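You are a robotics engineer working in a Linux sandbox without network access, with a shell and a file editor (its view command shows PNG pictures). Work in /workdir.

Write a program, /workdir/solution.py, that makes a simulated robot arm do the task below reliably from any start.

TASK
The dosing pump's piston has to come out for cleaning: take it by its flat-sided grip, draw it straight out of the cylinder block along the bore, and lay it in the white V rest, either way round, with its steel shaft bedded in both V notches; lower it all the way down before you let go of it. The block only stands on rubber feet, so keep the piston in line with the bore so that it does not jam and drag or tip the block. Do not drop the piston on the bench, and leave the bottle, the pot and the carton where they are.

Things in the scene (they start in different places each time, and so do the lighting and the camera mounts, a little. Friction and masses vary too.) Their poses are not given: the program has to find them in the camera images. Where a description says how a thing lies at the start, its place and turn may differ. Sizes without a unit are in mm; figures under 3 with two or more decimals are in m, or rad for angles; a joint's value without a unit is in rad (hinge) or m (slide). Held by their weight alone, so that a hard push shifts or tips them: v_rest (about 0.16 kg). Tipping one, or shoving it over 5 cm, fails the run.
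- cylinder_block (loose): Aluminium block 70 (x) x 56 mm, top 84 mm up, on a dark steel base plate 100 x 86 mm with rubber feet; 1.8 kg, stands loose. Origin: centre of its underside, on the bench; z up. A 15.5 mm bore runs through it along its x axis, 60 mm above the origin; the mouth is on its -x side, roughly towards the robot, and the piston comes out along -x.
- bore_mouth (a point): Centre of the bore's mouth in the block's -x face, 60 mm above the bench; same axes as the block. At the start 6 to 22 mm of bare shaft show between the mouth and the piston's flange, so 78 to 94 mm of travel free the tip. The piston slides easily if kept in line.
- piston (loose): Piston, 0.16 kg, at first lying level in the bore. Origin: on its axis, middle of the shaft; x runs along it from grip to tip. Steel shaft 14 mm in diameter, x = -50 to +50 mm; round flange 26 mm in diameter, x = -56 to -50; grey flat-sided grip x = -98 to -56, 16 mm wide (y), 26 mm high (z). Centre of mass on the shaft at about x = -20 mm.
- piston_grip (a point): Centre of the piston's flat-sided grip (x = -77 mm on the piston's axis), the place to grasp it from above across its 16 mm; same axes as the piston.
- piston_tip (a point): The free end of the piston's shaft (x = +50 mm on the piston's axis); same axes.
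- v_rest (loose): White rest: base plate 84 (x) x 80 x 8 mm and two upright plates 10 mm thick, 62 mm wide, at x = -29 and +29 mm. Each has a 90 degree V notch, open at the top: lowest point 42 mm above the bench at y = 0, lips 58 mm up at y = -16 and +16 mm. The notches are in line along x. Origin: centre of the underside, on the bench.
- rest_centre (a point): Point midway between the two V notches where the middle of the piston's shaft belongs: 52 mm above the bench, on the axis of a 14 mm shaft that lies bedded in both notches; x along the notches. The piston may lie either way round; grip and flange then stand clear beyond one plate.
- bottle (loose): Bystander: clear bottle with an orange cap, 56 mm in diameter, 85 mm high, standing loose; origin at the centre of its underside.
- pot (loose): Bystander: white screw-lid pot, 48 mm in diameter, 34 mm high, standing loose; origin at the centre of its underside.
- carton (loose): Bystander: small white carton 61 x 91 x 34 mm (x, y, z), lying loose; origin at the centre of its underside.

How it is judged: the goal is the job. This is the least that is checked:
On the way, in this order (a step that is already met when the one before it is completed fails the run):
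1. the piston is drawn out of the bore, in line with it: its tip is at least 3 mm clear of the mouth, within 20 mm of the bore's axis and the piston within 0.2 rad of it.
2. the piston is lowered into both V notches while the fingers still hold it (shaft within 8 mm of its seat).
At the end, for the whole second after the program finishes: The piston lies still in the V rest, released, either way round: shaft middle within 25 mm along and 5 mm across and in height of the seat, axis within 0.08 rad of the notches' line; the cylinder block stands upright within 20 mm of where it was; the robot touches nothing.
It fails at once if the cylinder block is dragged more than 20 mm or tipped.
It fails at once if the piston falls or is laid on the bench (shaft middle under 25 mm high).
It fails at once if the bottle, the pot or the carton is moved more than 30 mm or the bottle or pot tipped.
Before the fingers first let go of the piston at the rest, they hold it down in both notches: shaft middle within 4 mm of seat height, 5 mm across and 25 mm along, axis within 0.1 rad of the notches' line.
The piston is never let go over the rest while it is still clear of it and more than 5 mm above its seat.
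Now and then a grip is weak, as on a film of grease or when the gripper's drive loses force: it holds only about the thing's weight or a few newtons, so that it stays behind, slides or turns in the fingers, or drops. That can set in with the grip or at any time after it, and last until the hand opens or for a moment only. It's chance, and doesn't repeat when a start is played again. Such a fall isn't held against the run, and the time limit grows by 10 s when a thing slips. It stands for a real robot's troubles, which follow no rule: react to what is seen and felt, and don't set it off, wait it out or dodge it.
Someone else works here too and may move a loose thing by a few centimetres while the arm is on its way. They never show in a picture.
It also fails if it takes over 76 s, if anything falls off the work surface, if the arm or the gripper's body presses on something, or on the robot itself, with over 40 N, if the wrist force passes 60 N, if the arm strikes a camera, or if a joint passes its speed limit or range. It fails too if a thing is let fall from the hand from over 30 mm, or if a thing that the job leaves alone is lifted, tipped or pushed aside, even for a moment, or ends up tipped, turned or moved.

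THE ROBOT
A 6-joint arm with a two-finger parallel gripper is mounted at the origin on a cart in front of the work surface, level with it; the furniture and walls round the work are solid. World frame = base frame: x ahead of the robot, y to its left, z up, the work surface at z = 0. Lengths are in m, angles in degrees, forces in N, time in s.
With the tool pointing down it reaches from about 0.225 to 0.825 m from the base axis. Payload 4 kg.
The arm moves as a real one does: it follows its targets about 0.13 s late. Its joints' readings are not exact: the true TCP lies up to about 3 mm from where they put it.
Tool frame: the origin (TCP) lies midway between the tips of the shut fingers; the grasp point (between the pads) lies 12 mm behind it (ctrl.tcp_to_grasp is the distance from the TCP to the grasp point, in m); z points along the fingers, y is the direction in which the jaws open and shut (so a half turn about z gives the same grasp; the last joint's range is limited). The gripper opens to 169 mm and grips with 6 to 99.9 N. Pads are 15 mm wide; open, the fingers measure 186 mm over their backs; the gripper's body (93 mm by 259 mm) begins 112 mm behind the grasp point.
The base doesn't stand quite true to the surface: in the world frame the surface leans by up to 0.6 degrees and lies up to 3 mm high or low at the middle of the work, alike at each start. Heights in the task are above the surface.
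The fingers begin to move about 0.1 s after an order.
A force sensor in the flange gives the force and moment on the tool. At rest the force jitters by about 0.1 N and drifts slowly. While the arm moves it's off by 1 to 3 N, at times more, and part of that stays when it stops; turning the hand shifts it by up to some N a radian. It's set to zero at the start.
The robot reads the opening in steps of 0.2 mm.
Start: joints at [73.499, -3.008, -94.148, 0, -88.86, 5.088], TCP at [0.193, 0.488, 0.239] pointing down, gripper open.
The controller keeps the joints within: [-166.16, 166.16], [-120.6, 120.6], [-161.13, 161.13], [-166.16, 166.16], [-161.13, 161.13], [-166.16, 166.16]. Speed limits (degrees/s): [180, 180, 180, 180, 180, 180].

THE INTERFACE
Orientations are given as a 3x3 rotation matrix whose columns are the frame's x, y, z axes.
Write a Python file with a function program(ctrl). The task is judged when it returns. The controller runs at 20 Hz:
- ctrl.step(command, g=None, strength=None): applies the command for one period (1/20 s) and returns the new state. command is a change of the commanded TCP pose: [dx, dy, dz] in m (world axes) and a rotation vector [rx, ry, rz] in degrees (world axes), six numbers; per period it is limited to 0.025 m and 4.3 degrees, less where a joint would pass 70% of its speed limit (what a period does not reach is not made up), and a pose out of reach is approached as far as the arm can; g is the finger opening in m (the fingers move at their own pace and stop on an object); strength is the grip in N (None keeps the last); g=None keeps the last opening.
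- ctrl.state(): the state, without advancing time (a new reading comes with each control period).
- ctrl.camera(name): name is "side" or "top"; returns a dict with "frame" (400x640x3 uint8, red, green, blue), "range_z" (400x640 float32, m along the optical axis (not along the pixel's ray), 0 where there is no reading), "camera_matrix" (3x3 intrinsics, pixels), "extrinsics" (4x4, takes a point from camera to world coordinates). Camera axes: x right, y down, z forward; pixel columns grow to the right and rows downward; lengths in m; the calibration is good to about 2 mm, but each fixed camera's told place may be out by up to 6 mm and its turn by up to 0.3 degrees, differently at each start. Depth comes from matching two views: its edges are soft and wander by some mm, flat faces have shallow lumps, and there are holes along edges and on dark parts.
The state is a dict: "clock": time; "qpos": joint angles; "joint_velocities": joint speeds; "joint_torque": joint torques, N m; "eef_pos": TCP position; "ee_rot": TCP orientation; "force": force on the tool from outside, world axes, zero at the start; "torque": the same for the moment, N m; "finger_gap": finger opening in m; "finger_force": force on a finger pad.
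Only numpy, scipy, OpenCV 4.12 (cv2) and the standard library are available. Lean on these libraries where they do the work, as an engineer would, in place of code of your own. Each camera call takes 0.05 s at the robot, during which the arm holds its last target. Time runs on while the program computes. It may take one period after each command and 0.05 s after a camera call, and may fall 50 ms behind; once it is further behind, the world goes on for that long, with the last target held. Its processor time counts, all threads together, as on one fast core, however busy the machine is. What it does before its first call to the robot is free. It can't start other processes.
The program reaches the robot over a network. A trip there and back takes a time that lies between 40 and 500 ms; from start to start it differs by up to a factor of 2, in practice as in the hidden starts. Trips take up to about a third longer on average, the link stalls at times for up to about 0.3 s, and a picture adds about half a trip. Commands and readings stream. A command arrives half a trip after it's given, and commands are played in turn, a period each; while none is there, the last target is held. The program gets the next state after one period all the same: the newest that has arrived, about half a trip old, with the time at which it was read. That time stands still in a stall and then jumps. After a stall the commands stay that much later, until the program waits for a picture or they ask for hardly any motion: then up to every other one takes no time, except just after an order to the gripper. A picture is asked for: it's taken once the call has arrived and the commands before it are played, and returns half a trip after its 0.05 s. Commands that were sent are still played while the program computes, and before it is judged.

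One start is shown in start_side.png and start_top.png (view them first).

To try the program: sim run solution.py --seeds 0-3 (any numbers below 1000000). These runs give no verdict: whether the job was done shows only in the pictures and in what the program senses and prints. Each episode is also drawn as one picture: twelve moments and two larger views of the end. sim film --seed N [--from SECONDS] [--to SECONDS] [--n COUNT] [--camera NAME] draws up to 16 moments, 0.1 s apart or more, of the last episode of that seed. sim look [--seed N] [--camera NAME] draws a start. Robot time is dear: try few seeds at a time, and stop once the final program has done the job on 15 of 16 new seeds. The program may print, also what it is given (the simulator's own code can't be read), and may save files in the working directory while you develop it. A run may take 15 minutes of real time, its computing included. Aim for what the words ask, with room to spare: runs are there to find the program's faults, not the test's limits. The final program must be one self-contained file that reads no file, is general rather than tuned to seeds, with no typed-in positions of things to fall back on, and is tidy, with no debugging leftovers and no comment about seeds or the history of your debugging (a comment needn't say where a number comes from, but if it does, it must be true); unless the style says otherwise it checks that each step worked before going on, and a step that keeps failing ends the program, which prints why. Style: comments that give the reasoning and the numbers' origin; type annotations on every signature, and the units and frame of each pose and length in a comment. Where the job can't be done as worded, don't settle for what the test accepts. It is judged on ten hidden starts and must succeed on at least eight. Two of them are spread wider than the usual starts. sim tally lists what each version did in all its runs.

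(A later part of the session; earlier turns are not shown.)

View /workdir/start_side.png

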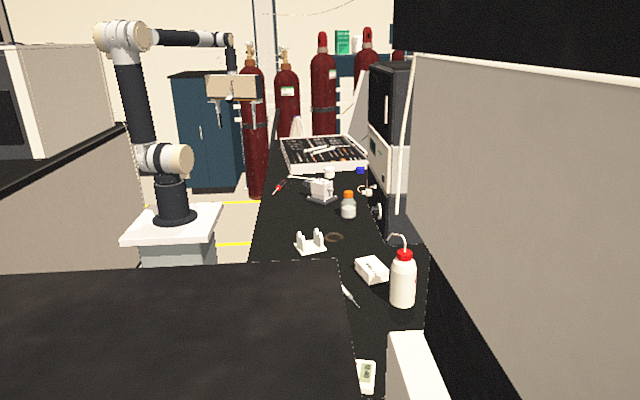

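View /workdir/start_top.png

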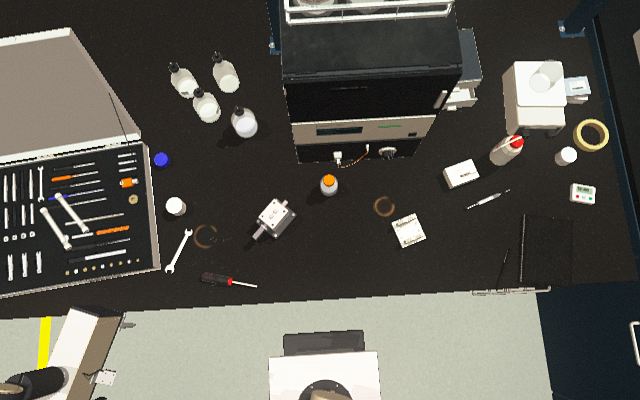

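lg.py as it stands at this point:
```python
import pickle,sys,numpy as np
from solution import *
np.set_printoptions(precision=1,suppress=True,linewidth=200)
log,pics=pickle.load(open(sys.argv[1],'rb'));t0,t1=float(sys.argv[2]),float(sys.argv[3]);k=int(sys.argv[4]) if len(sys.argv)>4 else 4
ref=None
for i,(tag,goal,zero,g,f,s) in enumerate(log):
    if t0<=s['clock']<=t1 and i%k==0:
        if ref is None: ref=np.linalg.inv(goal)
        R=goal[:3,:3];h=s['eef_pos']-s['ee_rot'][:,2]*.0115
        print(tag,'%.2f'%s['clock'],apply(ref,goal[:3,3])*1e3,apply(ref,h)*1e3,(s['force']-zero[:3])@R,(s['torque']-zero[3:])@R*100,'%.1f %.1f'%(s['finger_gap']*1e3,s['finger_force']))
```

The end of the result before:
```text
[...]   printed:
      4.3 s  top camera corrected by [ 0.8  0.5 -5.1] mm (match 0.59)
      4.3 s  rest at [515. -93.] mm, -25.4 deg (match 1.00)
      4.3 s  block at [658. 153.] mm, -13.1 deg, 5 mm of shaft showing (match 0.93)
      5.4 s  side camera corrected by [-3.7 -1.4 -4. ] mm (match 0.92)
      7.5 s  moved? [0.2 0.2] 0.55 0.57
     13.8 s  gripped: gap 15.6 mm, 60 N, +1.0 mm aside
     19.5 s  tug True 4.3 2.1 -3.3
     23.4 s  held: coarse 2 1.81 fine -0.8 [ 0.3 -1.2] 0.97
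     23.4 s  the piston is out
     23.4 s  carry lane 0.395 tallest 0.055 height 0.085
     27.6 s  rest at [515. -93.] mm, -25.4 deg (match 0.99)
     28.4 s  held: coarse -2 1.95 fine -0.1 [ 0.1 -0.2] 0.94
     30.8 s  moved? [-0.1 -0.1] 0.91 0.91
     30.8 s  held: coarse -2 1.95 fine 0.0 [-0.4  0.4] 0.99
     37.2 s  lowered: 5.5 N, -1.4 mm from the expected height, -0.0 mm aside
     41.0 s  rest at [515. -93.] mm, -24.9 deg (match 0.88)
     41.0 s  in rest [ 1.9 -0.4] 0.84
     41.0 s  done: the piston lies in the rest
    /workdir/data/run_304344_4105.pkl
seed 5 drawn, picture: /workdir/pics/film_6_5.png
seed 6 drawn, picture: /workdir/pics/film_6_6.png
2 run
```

```bash
cd /workdir; python3 lg.py data/run_304344_4105.pkl 7.5 38.5 4; python3 - <<'E'
import pickle,cv2,numpy as np
log,pics=pickle.load(open('data/run_296559_4029.pkl','rb'))
s=[cv2.resize(c['frame'][145:225,280:370,::-1],None,fx=9,fy=9,interpolation=0) for c in pics if c['name']=='side']
cv2.imwrite('pics/a.png',np.hstack(s[:2]))
E
```

View /workdir/pics/a.png

```text
grasp 7.57 [0. 0. 0.] [0.1 0.3 0.1] [ 3.8 -5.6  0. ] [-15.1 -10.6  24. ] 42.0 0.0
grasp 7.71 [0. 0. 0.] [-0.   0.2  0. ] [ 4.  -5.1  0.2] [-14.8 -10.7  23.1] 42.0 0.0
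grasp 7.94 [0. 0. 0.] [-0.   0.1  0. ] [-0.1 -0.   0.2] [ 1.  -0.8 -0.5] 42.0 0.0
grasp 8.12 [ 0.   0.  -1.5] [-0.1  0.1 -0. ] [-0.1 -0.1 -0.1] [ 0.4  0.  -1.5] 42.0 0.0
grasp 8.38 [  0.    0.1 -11.4] [-0.1  0.1 -0.1] [0.  0.  0.1] [ 1.8 -1.1 -1.5] 42.0 0.0
grasp 8.57 [  0.    0.2 -26. ] [ 0.3  0.4 -1.5] [-0.3  0.5  1.2] [ 0.7  1.6 -0.8] 42.0 0.0
grasp 8.77 [  0.    0.3 -32.3] [  0.8   0.8 -13.6] [-0.1  0.1  0.4] [ 0.1 -0.9  0.1] 42.0 0.0
grasp 8.96 [  0.    0.3 -32.7] [  0.    0.4 -26.7] [-0.   0.2 -0.3] [ 2.2  0.6 -1.4] 42.0 0.0
grasp 9.17 [  0.    0.3 -33.1] [ -0.1   0.4 -32.2] [ 0.1 -0.1 -0.1] [ 0.7  0.5 -0.7] 42.0 0.0
grasp 9.37 [  0.    0.3 -35.6] [  0.1   0.5 -32.6] [ 0.2 -0.3 -0. ] [ 0.6 -0.9  0.6] 42.0 0.0
grasp 9.56 [  0.    0.4 -40.2] [  0.    0.5 -33.5] [ 0.3 -0.6  0.3] [-1.3 -0.7  1.7] 42.0 0.0
grasp 9.77 [  0.    0.4 -45.2] [ -0.    0.5 -36.8] [-0.  -0.1  0. ] [ 0.8 -0.6 -0.2] 42.0 0.0
grasp 9.97 [  0.    0.4 -49.9] [ -0.1   0.5 -41.8] [-0.1  0.4 -0.1] [ 2.5 -1.4 -2. ] 42.0 0.0
grasp 10.15 [  0.    0.5 -52.4] [ -0.1   0.5 -45.9] [0.1 0.1 0.4] [ 0.2  1.6 -0.5] 42.0 0.0
grasp 10.38 [  0.    0.5 -52.7] [ -0.1   0.6 -50.1] [-0.1 -0.1  0.1] [-0.3  0.1 -0.6] 42.0 0.0
grasp 10.48 [  0.    0.5 -52.7] [ -0.1   0.6 -51.7] [-0.   0.3  0.2] [ 1.3 -0.7 -1.7] 42.0 0.0
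grasp 10.78 [  0.    0.5 -52.7] [ -0.    0.6 -52.7] [ 0.  -0.   0.2] [-0.2  0.6 -2.6] 42.0 0.0
grasp 10.95 [  0.    0.5 -52.7] [ -0.    0.6 -52.7] [-0.2  0.1 -0. ] [ 0.1  0.9 -0. ] 31.7 0.0
grasp 11.16 [  0.    0.5 -52.7] [ -0.    0.6 -52.7] [-0.2  0.   0.2] [-0.2  0.2  0.5] 30.1 0.0
grasp 11.38 [  0.    0.5 -52.7] [ -0.    0.6 -52.7] [-0.  -0.1  0.1] [-0.3  0.4  0.7] 30.1 0.0
grasp 11.57 [  0.    0.5 -52.7] [ -0.    0.6 -52.7] [-0.  -0.2  0.1] [-0.7  0.2  0.6] 28.3 0.0
grasp 11.76 [  0.    0.5 -52.7] [ -0.    0.6 -52.7] [-0.2  0.4  0. ] [-0.2  0.4  0.3] 26.5 0.0
grasp 11.97 [  0.    0.5 -52.7] [ -0.    0.6 -52.7] [-0.2  0.2  0.2] [-0.7 -0.2  0.3] 24.2 0.0
grasp 12.17 [  0.    0.5 -52.7] [ -0.    0.6 -52.7] [ 0.1  0.2 -0. ] [0.7 0.6 0.3] 22.4 0.0
grasp 12.22 [  0.    0.5 -52.7] [ -0.    0.6 -52.7] [-0.   0.1  0.2] [0.  0.6 0.5] 21.8 0.0
grasp 12.54 [  0.    0.5 -52.7] [ -0.    0.7 -52.7] [0.  0.1 0.2] [11.1  1.5  0.3] 18.6 0.2
grasp 12.76 [  0.    0.5 -52.7] [ -0.2   1.4 -52.7] [ 0.6  0.4 -0.1] [ 14.2 -10.1   1.1] 16.6 0.2
grasp 12.97 [  0.    0.5 -52.7] [ -0.4   1.5 -52.7] [ 0.1  0.2 -0.2] [ 4.5  0.3 -2.7] 16.0 12.0
grasp 13.16 [  0.    0.5 -52.7] [ -0.3   1.5 -52.7] [-0.1 -0.1 -0.3] [ 6.2 -0.7 -3.7] 16.0 12.0
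grasp 13.37 [  0.    0.5 -52.7] [ -0.3   1.5 -52.7] [ 0.1 -0.1 -0.2] [ 3.8 -1.2 -4.4] 15.6 60.0
grasp 13.57 [  0.    0.5 -52.7] [ -0.3   1.5 -52.7] [-0.1  0.3  0. ] [ 4.8  0.6 -3.5] 15.6 60.0
grasp 13.78 [  0.    0.5 -52.7] [ -0.3   1.5 -52.7] [-0.1  0.2  0.1] [ 5.3  0.7 -1.8] 15.6 60.0
draw 13.97 [  0.    0.5 -52.7] [ -0.3   1.5 -52.7] [-0.   0.  -0.3] [ 5.8  0.8 -2.6] 15.6 60.0
draw 14.18 [  0.    0.5 -52.6] [ -0.3   1.5 -52.7] [ 0.   0.4 -0.2] [ 5.   0.7 -4.3] 15.6 60.0
draw 14.37 [  0.    0.5 -52.2] [ -0.3   1.5 -52.7] [0.1 0.1 0.1] [ 5.8 -0.1 -3.7] 15.6 60.0
draw 14.57 [  0.    0.5 -52. ] [ -0.4   1.5 -52.7] [ 0.1  0.3 -0.1] [ 5.  -0.1 -3.7] 15.6 60.0
slide 14.59 [ -1.5   0.5 -52. ] [ -0.4   1.5 -52.7] [ 0.2  0.4 -0.1] [ 6.4  1.  -3.8] 15.6 60.0
slide 14.95 [ -6.7   0.5 -52. ] [ -0.4   1.4 -52.6] [ 0.6  0.5 -0.1] [ 16.3 -15.5  -1.3] 15.6 60.0
slide 15.13 [-12.7   0.5 -52. ] [ -0.5   1.4 -52.6] [ 1.4  1.4 -0. ] [ 25.  -21.1  -1.3] 15.6 60.0
slide 15.36 [-18.2   0.7 -52. ] [ -4.6   0.7 -52.2] [ 1.5  5.  -0.5] [119.7 -24.5  18.8] 15.6 59.9
slide 15.56 [-20.2   1.  -52. ] [-10.9   0.6 -52.1] [ 1.1  4.7 -0.8] [115.3 -18.8  23.1] 15.6 60.0
slide 15.72 [-22.7   1.4 -52. ] [-16.    0.6 -52.1] [ 1.2  4.8 -1.2] [108.6 -15.6  22.3] 15.6 60.0
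slide 15.95 [-25.8   1.7 -52. ] [-19.8   0.7 -52.1] [ 0.9  3.  -1.3] [ 79.6 -11.9  19.2] 15.6 59.9
slide 16.16 [-31.4   2.  -52. ] [-22.2   0.9 -52.2] [ 0.4  2.1 -1.1] [50.1 -6.9 14. ] 15.6 59.9
slide 16.32 [-37.4   2.1 -52. ] [-24.4   1.1 -52.2] [ 0.9  1.  -1.5] [26.7 -5.8  7.3] 15.6 59.9
slide 16.57 [-43.4   2.2 -52. ] [-30.2   1.2 -52.3] [ 0.8  0.7 -2. ] [7.3 0.2 1.6] 15.6 59.9
slide 16.77 [-49.4   2.2 -52. ] [-35.6   1.2 -52.2] [ 0.8 -0.3 -2.6] [1.7 4.9 3.1] 15.6 59.9
slide 16.97 [-55.4   2.2 -52. ] [-41.8   1.2 -52.1] [ 0.5  0.2 -2.2] [5.3 6.1 2.5] 15.6 59.9
slide 17.05 [-61.4   2.2 -52. ] [-44.6   1.2 -52. ] [ 0.5  0.  -2. ] [4.7 3.7 3.5] 15.6 59.9
slide 17.38 [-67.4   2.2 -52. ] [-54.2   2.  -52. ] [ 0.4  0.4 -1.9] [1.5 4.8 1.1] 15.6 60.0
slide 17.55 [-71.7   2.2 -52. ] [-59.3   2.1 -51.9] [ 0.8 -0.1 -2.4] [-8.8  4.  -4.4] 15.6 60.0
grip_bears 17.74 [-72.5   2.2 -52. ] [-65.    2.1 -51.9] [ 0.4 -0.7 -1.7] [-13.5   2.2  -5.7] 15.6 60.0
grip_bears 17.97 [-72.5   2.2 -52. ] [-70.7   2.2 -51.9] [ 0.4 -0.7 -1.9] [-15.4  -0.2  -9. ] 15.6 60.0
grip_bears 18.18 [-72.5   2.2 -52. ] [-72.4   2.2 -51.9] [ 0.5 -0.7 -1.8] [-20.   -1.5  -8.8] 15.6 60.0
grip_bears 18.36 [-72.5   2.2 -51.5] [-72.5   2.2 -52. ] [ 0.3 -0.8 -1.7] [-21.6  -2.6 -10.7] 15.6 60.0
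grip_bears 18.57 [-72.5   2.2 -50.9] [-72.5   2.3 -52. ] [ 0.5 -0.8 -1.8] [-23.1  -1.8 -11.3] 15.6 60.0
grip_bears 18.73 [-72.5   2.2 -50.3] [-72.6   2.3 -51.8] [ 0.4 -1.2 -2.1] [-26.7   6.7 -13.5] 15.6 60.0
grip_bears 18.98 [-72.5   2.2 -49.6] [-72.9   2.2 -51.4] [ 0.4 -0.6 -2.2] [-16.2   5.4  -6.7] 15.6 60.0
grip_bears 19.12 [-72.5   2.2 -49. ] [-73.3   2.1 -51.1] [ 0.4 -0.4 -2.1] [-7.2  7.2 -4.3] 15.6 60.0
grip_bears 19.36 [-72.5   2.2 -48.4] [-73.5   1.9 -50.5] [ 0.5 -0.2 -2.5] [-9.  14.3 -5.5] 15.6 60.0
grip_bears 19.57 [-72.5   2.2 -47.7] [-73.5   1.9 -49.7] [ 0.2 -0.6 -4. ] [-17.1  37.5  -6.1] 15.6 60.0
grip_bears 19.76 [-72.5   2.2 -47.9] [-73.5   1.9 -49.1] [-0.1 -1.  -5.4] [-21.4  60.5  -8.1] 15.6 60.0
grip_bears 19.94 [-72.5   2.2 -49.6] [-73.5   2.  -48.6] [-0.8 -0.9 -6.8] [-25.3  81.9  -9.9] 15.6 60.0
grip_bears 20.15 [-72.5   2.2 -51.6] [-73.5   2.  -48.5] [-0.8 -0.7 -6.9] [-28.4  89.7 -12.2] 15.6 60.0
slide 20.36 [-72.5   2.2 -52. ] [-72.8   2.4 -48.6] [-1.1 -2.5 -7.9] [-60.   98.9 -26.6] 15.6 60.1
slide 20.57 [-72.    2.  -52.4] [-71.9   3.1 -49. ] [-0.9 -4.3 -6.5] [-103.9   97.2  -43.5] 15.6 60.2
slide 20.75 [-72.8   1.7 -52.7] [-71.5   3.2 -50.2] [-0.9 -3.6 -4.3] [-93.9  60.2 -44.4] 15.6 60.2
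slide 20.93 [-76.8   1.4 -52.9] [-71.    3.  -51.1] [-0.7 -3.  -3.1] [-76.4  33.3 -36.9] 15.6 60.1
slide 21.17 [-82.6   1.2 -52.9] [-72.    2.1 -52.9] [ 0.9 -1.3 -1. ] [-30.6 -20.8 -15.2] 15.6 60.0
slide 21.35 [-88.6   1.1 -52.9] [-75.7   1.9 -53.1] [ 0.8 -0.6 -0.3] [-21.3 -25.2  -9.8] 15.6 60.0
slide 21.57 [-94.6   1.1 -52.9] [-82.6   1.7 -53. ] [ 0.7 -0.6 -0.7] [-13.6 -16.7  -7.2] 15.6 60.0
slide 21.73 [-100.6    1.   -52.9] [-87.9   1.6 -52.9] [ 0.6 -0.3 -0.5] [ -9.2 -11.2  -3.6] 15.6 60.0
slide 21.93 [-106.6    1.   -52.9] [-94.    1.5 -52.9] [ 0.6  0.7 -1. ] [-1.2  0.6 -1.3] 15.6 60.0
slide 22.17 [-112.6    1.   -52.9] [-102.6    0.4  -53.1] [ 0.2  0.1 -2.2] [2.  9.1 1.2] 15.6 59.9
slide 22.35 [-118.6    1.   -52.9] [-107.7    0.7  -53. ] [ 0.1  0.1 -2.1] [2.2 8.8 0.9] 15.6 59.9
slide 22.57 [-123.3    1.   -52.9] [-114.     1.   -52.9] [ 0.4  0.2 -2.5] [ 3.   8.5 -0.1] 15.6 59.9
look 22.73 [-124.5    1.   -52.9] [-118.6    1.1  -52.9] [ 0.4  0.3 -2.5] [4.5 7.7 2.2] 15.6 59.9
look 22.98 [-124.5    1.   -52.9] [-123.9    1.4  -52.9] [ 0.3  0.3 -2.1] [ 1.  10.2  1.4] 15.6 59.9
carry 23.60 [-124.5    1.   -52.7] [-124.9    1.7  -52.9] [ 0.4 -0.2 -2. ] [2.2 8.1 3. ] 15.6 59.9
carry 23.77 [-124.5    1.1  -47.8] [-124.7    1.4  -52.9] [ 0.3 -0.  -2.1] [1.8 8.5 2.5] 15.6 59.9
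carry 23.94 [-124.5    1.4  -35.4] [-124.6    1.3  -52.7] [ 0.6  0.  -2.6] [1.4 9.5 2.2] 15.6 59.9
carry 24.21 [-124.5    1.5  -27.8] [-125.5    0.1  -45.1] [-0.1 -0.  -2.9] [ 3.3 10.1  1.3] 15.6 60.0
carry 24.39 [-124.5    1.6  -27. ] [-124.3    0.9  -33.2] [ 0.5  0.  -1.7] [1.1 9.  1.2] 15.6 59.9
carry 24.61 [-125.5    1.3  -27. ] [-124.2    1.2  -27.7] [ 0.3  0.4 -2.5] [3. 7. 2.] 15.6 59.9
carry 24.78 [-137.    -1.3  -27. ] [-124.6    1.4  -27.2] [-0.1 -0.2 -2.6] [2.5 8.4 0.6] 15.6 59.9
carry 24.99 [-163.3   -7.7  -27. ] [-125.2    2.4  -25.2] [ 4.5  3.2 -3.3] [ 43.9 -38.9   0.3] 15.6 59.9
carry 25.21 [-188.4  -19.8  -27. ] [-142.8   -2.2  -26.2] [ 1.3  0.9 -1.9] [3.8 1.9 1.5] 15.6 60.0
carry 25.41 [-198.3  -44.1  -27. ] [-166.3   -7.8  -26.5] [ 0.9  1.  -2.3] [8.7 3.7 1.1] 15.6 59.9
carry 25.57 [-199.2  -75.5  -27. ] [-187.7  -18.4  -26.5] [-0.5 -0.  -2.5] [ 3.  20.6  0.2] 15.6 60.0
carry 25.81 [-199.5 -107.5  -27. ] [-199.6  -45.8  -26.4] [ 0.1  1.2 -2.1] [ 5.3 13.6  3.1] 15.6 59.9
carry 26.01 [-199.8 -139.5  -27. ] [-200.   -77.7  -26.7] [ 0.  -0.  -2.2] [2.6 9.4 2.5] 15.6 59.9
carry 26.15 [-200.  -171.5  -27. ] [-199.9 -100.7  -26.8] [ 0.2 -0.4 -2.5] [1.5 8.6 0.5] 15.6 59.9
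carry 26.41 [-200.3 -202.8  -27. ] [-199.8 -140.8  -26.9] [ 0.   0.4 -2.6] [2.  8.2 3.2] 15.6 59.9
carry 26.56 [-200.5 -225.1  -27. ] [-200.3 -163.7  -26.9] [ 0.2 -0.3 -2.3] [-0.3  9.5  2. ] 15.6 60.0
carry 26.78 [-200.5 -231.5  -27. ] [-200.6 -198.8  -26.8] [-0.3  0.  -1.5] [-0.7 10.8  2. ] 15.6 59.9
look 27.01 [-200.5 -231.6  -27. ] [-200.6 -224.5  -26.9] [ 0.4 -1.  -2.3] [-8.7  8.3  2.6] 15.6 60.0
look 27.74 [-200.5 -231.6  -27. ] [-200.6 -231.5  -27. ] [ 0.3 -0.4 -1.9] [-2.2  9.6  3. ] 15.6 59.9
look 27.93 [-200.5 -231.6  -27. ] [-200.6 -231.5  -27. ] [ 0.4 -0.5 -2.2] [0.5 9.9 3.7] 15.6 59.9
line_up 28.58 [-200.5 -231.7  -27. ] [-200.6 -231.5  -27. ] [ 0.3 -0.5 -2.1] [-0.4  9.7  3.2] 15.6 59.9
line_up 28.77 [-197.  -232.4  -27. ] [-200.6 -231.5  -27. ] [ 0.2 -0.5 -1.9] [ 0.3 10.5  3.4] 15.6 59.9
line_up 28.98 [-182.2 -235.6  -27. ] [-200.7 -231.6  -27.2] [-0.  -0.4 -1.8] [-0.   8.3  3. ] 15.6 59.9
line_up 29.16 [-159.5 -240.6  -27.1] [-197.8 -232.5  -28.4] [-0.9 -0.9 -2.9] [-3.7 14.2  3. ] 15.6 59.9
line_up 29.38 [-136.  -245.7  -27.1] [-177.7 -236.4  -27.3] [-0.3 -0.6 -2.6] [ 0.4 12.3  2.2] 15.6 60.0
line_up 29.57 [-112.6 -250.7  -27.1] [-155.8 -241.4  -27.3] [ 0.3  0.  -2.4] [1.4 8.4 3.5] 15.6 59.9
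line_up 29.78 [ -92.7 -255.1  -27.1] [-131.3 -247.   -27.4] [ 0.1 -1.2 -2.4] [-1.1 11.9  2.7] 15.6 59.9
line_up 29.99 [ -84.2 -256.9  -27.2] [-107.3 -253.2  -27.4] [ 0.5 -0.6 -2.1] [1.3 8.2 2.7] 15.6 59.9
look 30.18 [ -83.5 -257.1  -27.2] [ -89.9 -256.2  -27.3] [-0.  -0.8 -3. ] [-0.5  4.   3.5] 15.6 60.0
look 30.36 [ -83.5 -257.1  -27.2] [ -83.9 -257.   -27.2] [ 0.3 -1.2 -2.1] [-1.3  4.9  3.7] 15.6 59.9
line_up 31.03 [ -83.4 -257.1  -27.2] [ -83.7 -257.1  -27.1] [ 0.  -0.8 -2.2] [-0.6 10.3  3.9] 15.6 60.0
line_up 31.24 [ -83.3 -257.1  -27.7] [ -83.5 -257.   -27.1] [ 0.2 -1.  -2.3] [-0.4 11.   2.9] 15.6 59.9
line_up 31.41 [ -83.2 -257.1  -28.3] [ -83.3 -256.9  -27.1] [-0.1 -0.8 -2.2] [-0.9 10.4  4.8] 15.6 59.9
lower 31.64 [ -83.2 -257.1  -28.4] [ -82.3 -256.7  -27.1] [-0.3 -1.  -2.4] [-0.7  9.9  3.4] 15.6 59.9
lower 31.85 [ -83.2 -257.1  -28.4] [ -82.3 -256.7  -27.6] [-0.1 -0.9 -2.6] [-2.   9.3  3.2] 15.6 59.9
lower 32.01 [ -83.2 -257.1  -28.4] [ -82.9 -256.8  -28.3] [-0.1 -1.  -2.4] [-1.  10.3  2.6] 15.6 60.0
lower 32.23 [ -83.2 -257.1  -28.4] [ -83.3 -256.9  -28.7] [ 0.1 -0.8 -2.2] [ 0.5 11.1  4.9] 15.6 59.9
lower 32.45 [ -83.9 -257.   -30.2] [ -83.3 -257.1  -28.6] [-0.  -0.1  0.1] [-0.3 -0.3 -0.4] 15.6 59.9
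lower 32.63 [ -86.4 -256.4  -37.7] [ -83.3 -257.1  -28.4] [-0.1  0.1  0.2] [ 1.  -0.3 -0.9] 15.6 59.9
lower 32.84 [ -88.2 -256.   -44.4] [ -84.6 -256.7  -32.1] [0.  0.6 0.7] [-1.1 -1.3 -0.9] 15.6 60.0
lower 33.03 [ -89.1 -255.8  -48.8] [ -86.8 -256.2  -38.6] [0.4 0.  0. ] [ 1.  -0.6  1.2] 15.6 59.9
lower 33.24 [ -89.6 -255.7  -51.8] [ -88.  -255.8  -43.8] [ 0.2 -0.   0.5] [-0.7 -1.2  0.4] 15.6 59.9
lower 33.45 [ -89.9 -255.7  -53.7] [ -89.1 -255.6  -48.7] [ 0.4 -0.3  0.3] [-0.9  0.1  1.5] 15.6 60.0
lower 33.65 [ -90.1 -255.6  -55. ] [ -89.7 -255.5  -51.9] [ 0.1 -0.1  0.2] [-0.9  0.2 -1.5] 15.6 59.9
lower 33.84 [ -90.2 -255.6  -55.9] [ -90.  -255.5  -53.8] [ 0.5 -0.1  0.7] [-1.1  0.1  1.1] 15.6 59.9
lower 34.04 [ -90.3 -255.6  -56.4] [ -90.2 -255.4  -55. ] [0.6 0.4 0.5] [-1.7 -1.2  1.4] 15.6 59.9
lower 34.24 [ -90.3 -255.6  -56.8] [ -90.3 -255.5  -55.9] [ 0.4  0.2 -0.2] [-0.3 -1.3  1.2] 15.6 60.0
lower 34.45 [ -90.4 -255.6  -57.2] [ -90.4 -255.5  -56.5] [0.4 0.4 0.1] [ 0.4 -1.5  1.1] 15.6 59.9
lower 34.65 [ -90.4 -255.5  -57.6] [ -90.4 -255.5  -56.9] [0.4 0.4 0.1] [ 1.4 -1.3  0.3] 15.6 59.9
lower 34.85 [ -90.5 -255.5  -58. ] [ -90.5 -255.4  -57.3] [0.3 0.1 0.2] [-0.4 -0.9 -0.3] 15.6 59.9
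lower 35.02 [ -90.5 -255.5  -58.4] [ -90.5 -255.4  -57.7] [ 0.2 -0.1  0.1] [-1.3 -2.1 -0. ] 15.6 59.9
lower 35.25 [ -90.6 -255.5  -58.8] [ -90.6 -255.4  -58.1] [ 0.3  0.1 -0. ] [ 1.  -1.4 -0. ] 15.6 59.9
lower 35.42 [ -90.6 -255.5  -59.2] [ -90.6 -255.4  -58.5] [ 0.1 -0.  -0.1] [ 1.2 -0.5 -0.3] 15.6 59.9
lower 35.65 [ -90.6 -255.5  -59.6] [ -90.6 -255.4  -59. ] [ 0.3  0.1 -0. ] [ 0.6 -0.3  0.1] 15.6 59.9
lower 35.83 [ -90.7 -255.5  -60.1] [ -90.7 -255.4  -59.3] [ 0.2 -0.3  0.1] [-0.1 -2.1  0.8] 15.6 59.9
lower 36.04 [ -90.7 -255.5  -60.5] [ -90.7 -255.4  -59.7] [0.1 0.4 0.3] [ 2.4 -0.2 -0.7] 15.6 60.0
lower 36.24 [ -90.7 -255.5  -60.9] [ -90.6 -255.3  -60. ] [0.  0.5 1.3] [ 6.7 -6.2 -0.1] 15.6 60.0
lower 36.40 [ -90.8 -255.5  -61.3] [ -90.5 -255.3  -60.3] [0.3 0.4 1.1] [ 7.  -9.6  0.4] 15.6 60.0
lower 36.65 [ -90.8 -255.5  -61.7] [ -90.5 -255.3  -60.6] [0.3 0.2 3.3] [  0.6 -12.4   0.2] 15.6 60.0
lower 36.78 [ -90.8 -255.5  -62. ] [ -90.5 -255.3  -60.7] [-0.   0.   4.2] [ -1.9 -16.1  -1.4] 15.6 60.0
lower 37.01 [ -90.8 -255.5  -62. ] [ -90.5 -255.4  -61.1] [ 0.4 -1.1  5.3] [-14.5 -25.1  -1.7] 16.0 12.0
lower 37.23 [ -90.8 -255.5  -61.8] [ -90.6 -255.5  -61.9] [ 0.4 -0.7  5.6] [-18.2 -26.5  -4.4] 16.0 12.0
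let_go 37.42 [ -90.8 -255.5  -61.7] [ -90.6 -255.5  -61.9] [ 0.  -0.8  5.5] [-19.  -27.1  -3.6] 16.0 12.0
let_go 37.63 [ -90.8 -255.5  -61.7] [ -90.6 -255.5  -61.9] [ 0.2 -1.   5.6] [-20.7 -27.4  -3.5] 16.0 12.0
stand_back 37.84 [ -90.8 -255.5  -61.7] [ -90.8 -255.5  -62.3] [ 0.6 -0.1  1.7] [  0.3 -12.8   1.7] 41.0 0.0
stand_back 38.03 [ -90.8 -255.5  -61.3] [ -91.2 -255.5  -62.3] [0.4 0.  1.7] [  0.5 -13.6   2.2] 42.0 0.0
stand_back 38.25 [ -90.8 -255.6  -51.4] [ -91.4 -255.5  -62.4] [0.3 0.  1.5] [  0.2 -11.9   1.5] 42.0 0.0
stand_back 38.43 [ -90.8 -255.9  -21.3] [ -92.1 -255.5  -61.8] [ 0.7 -0.1  1.1] [  2.6 -18.5   0.3] 42.0 0.0
```

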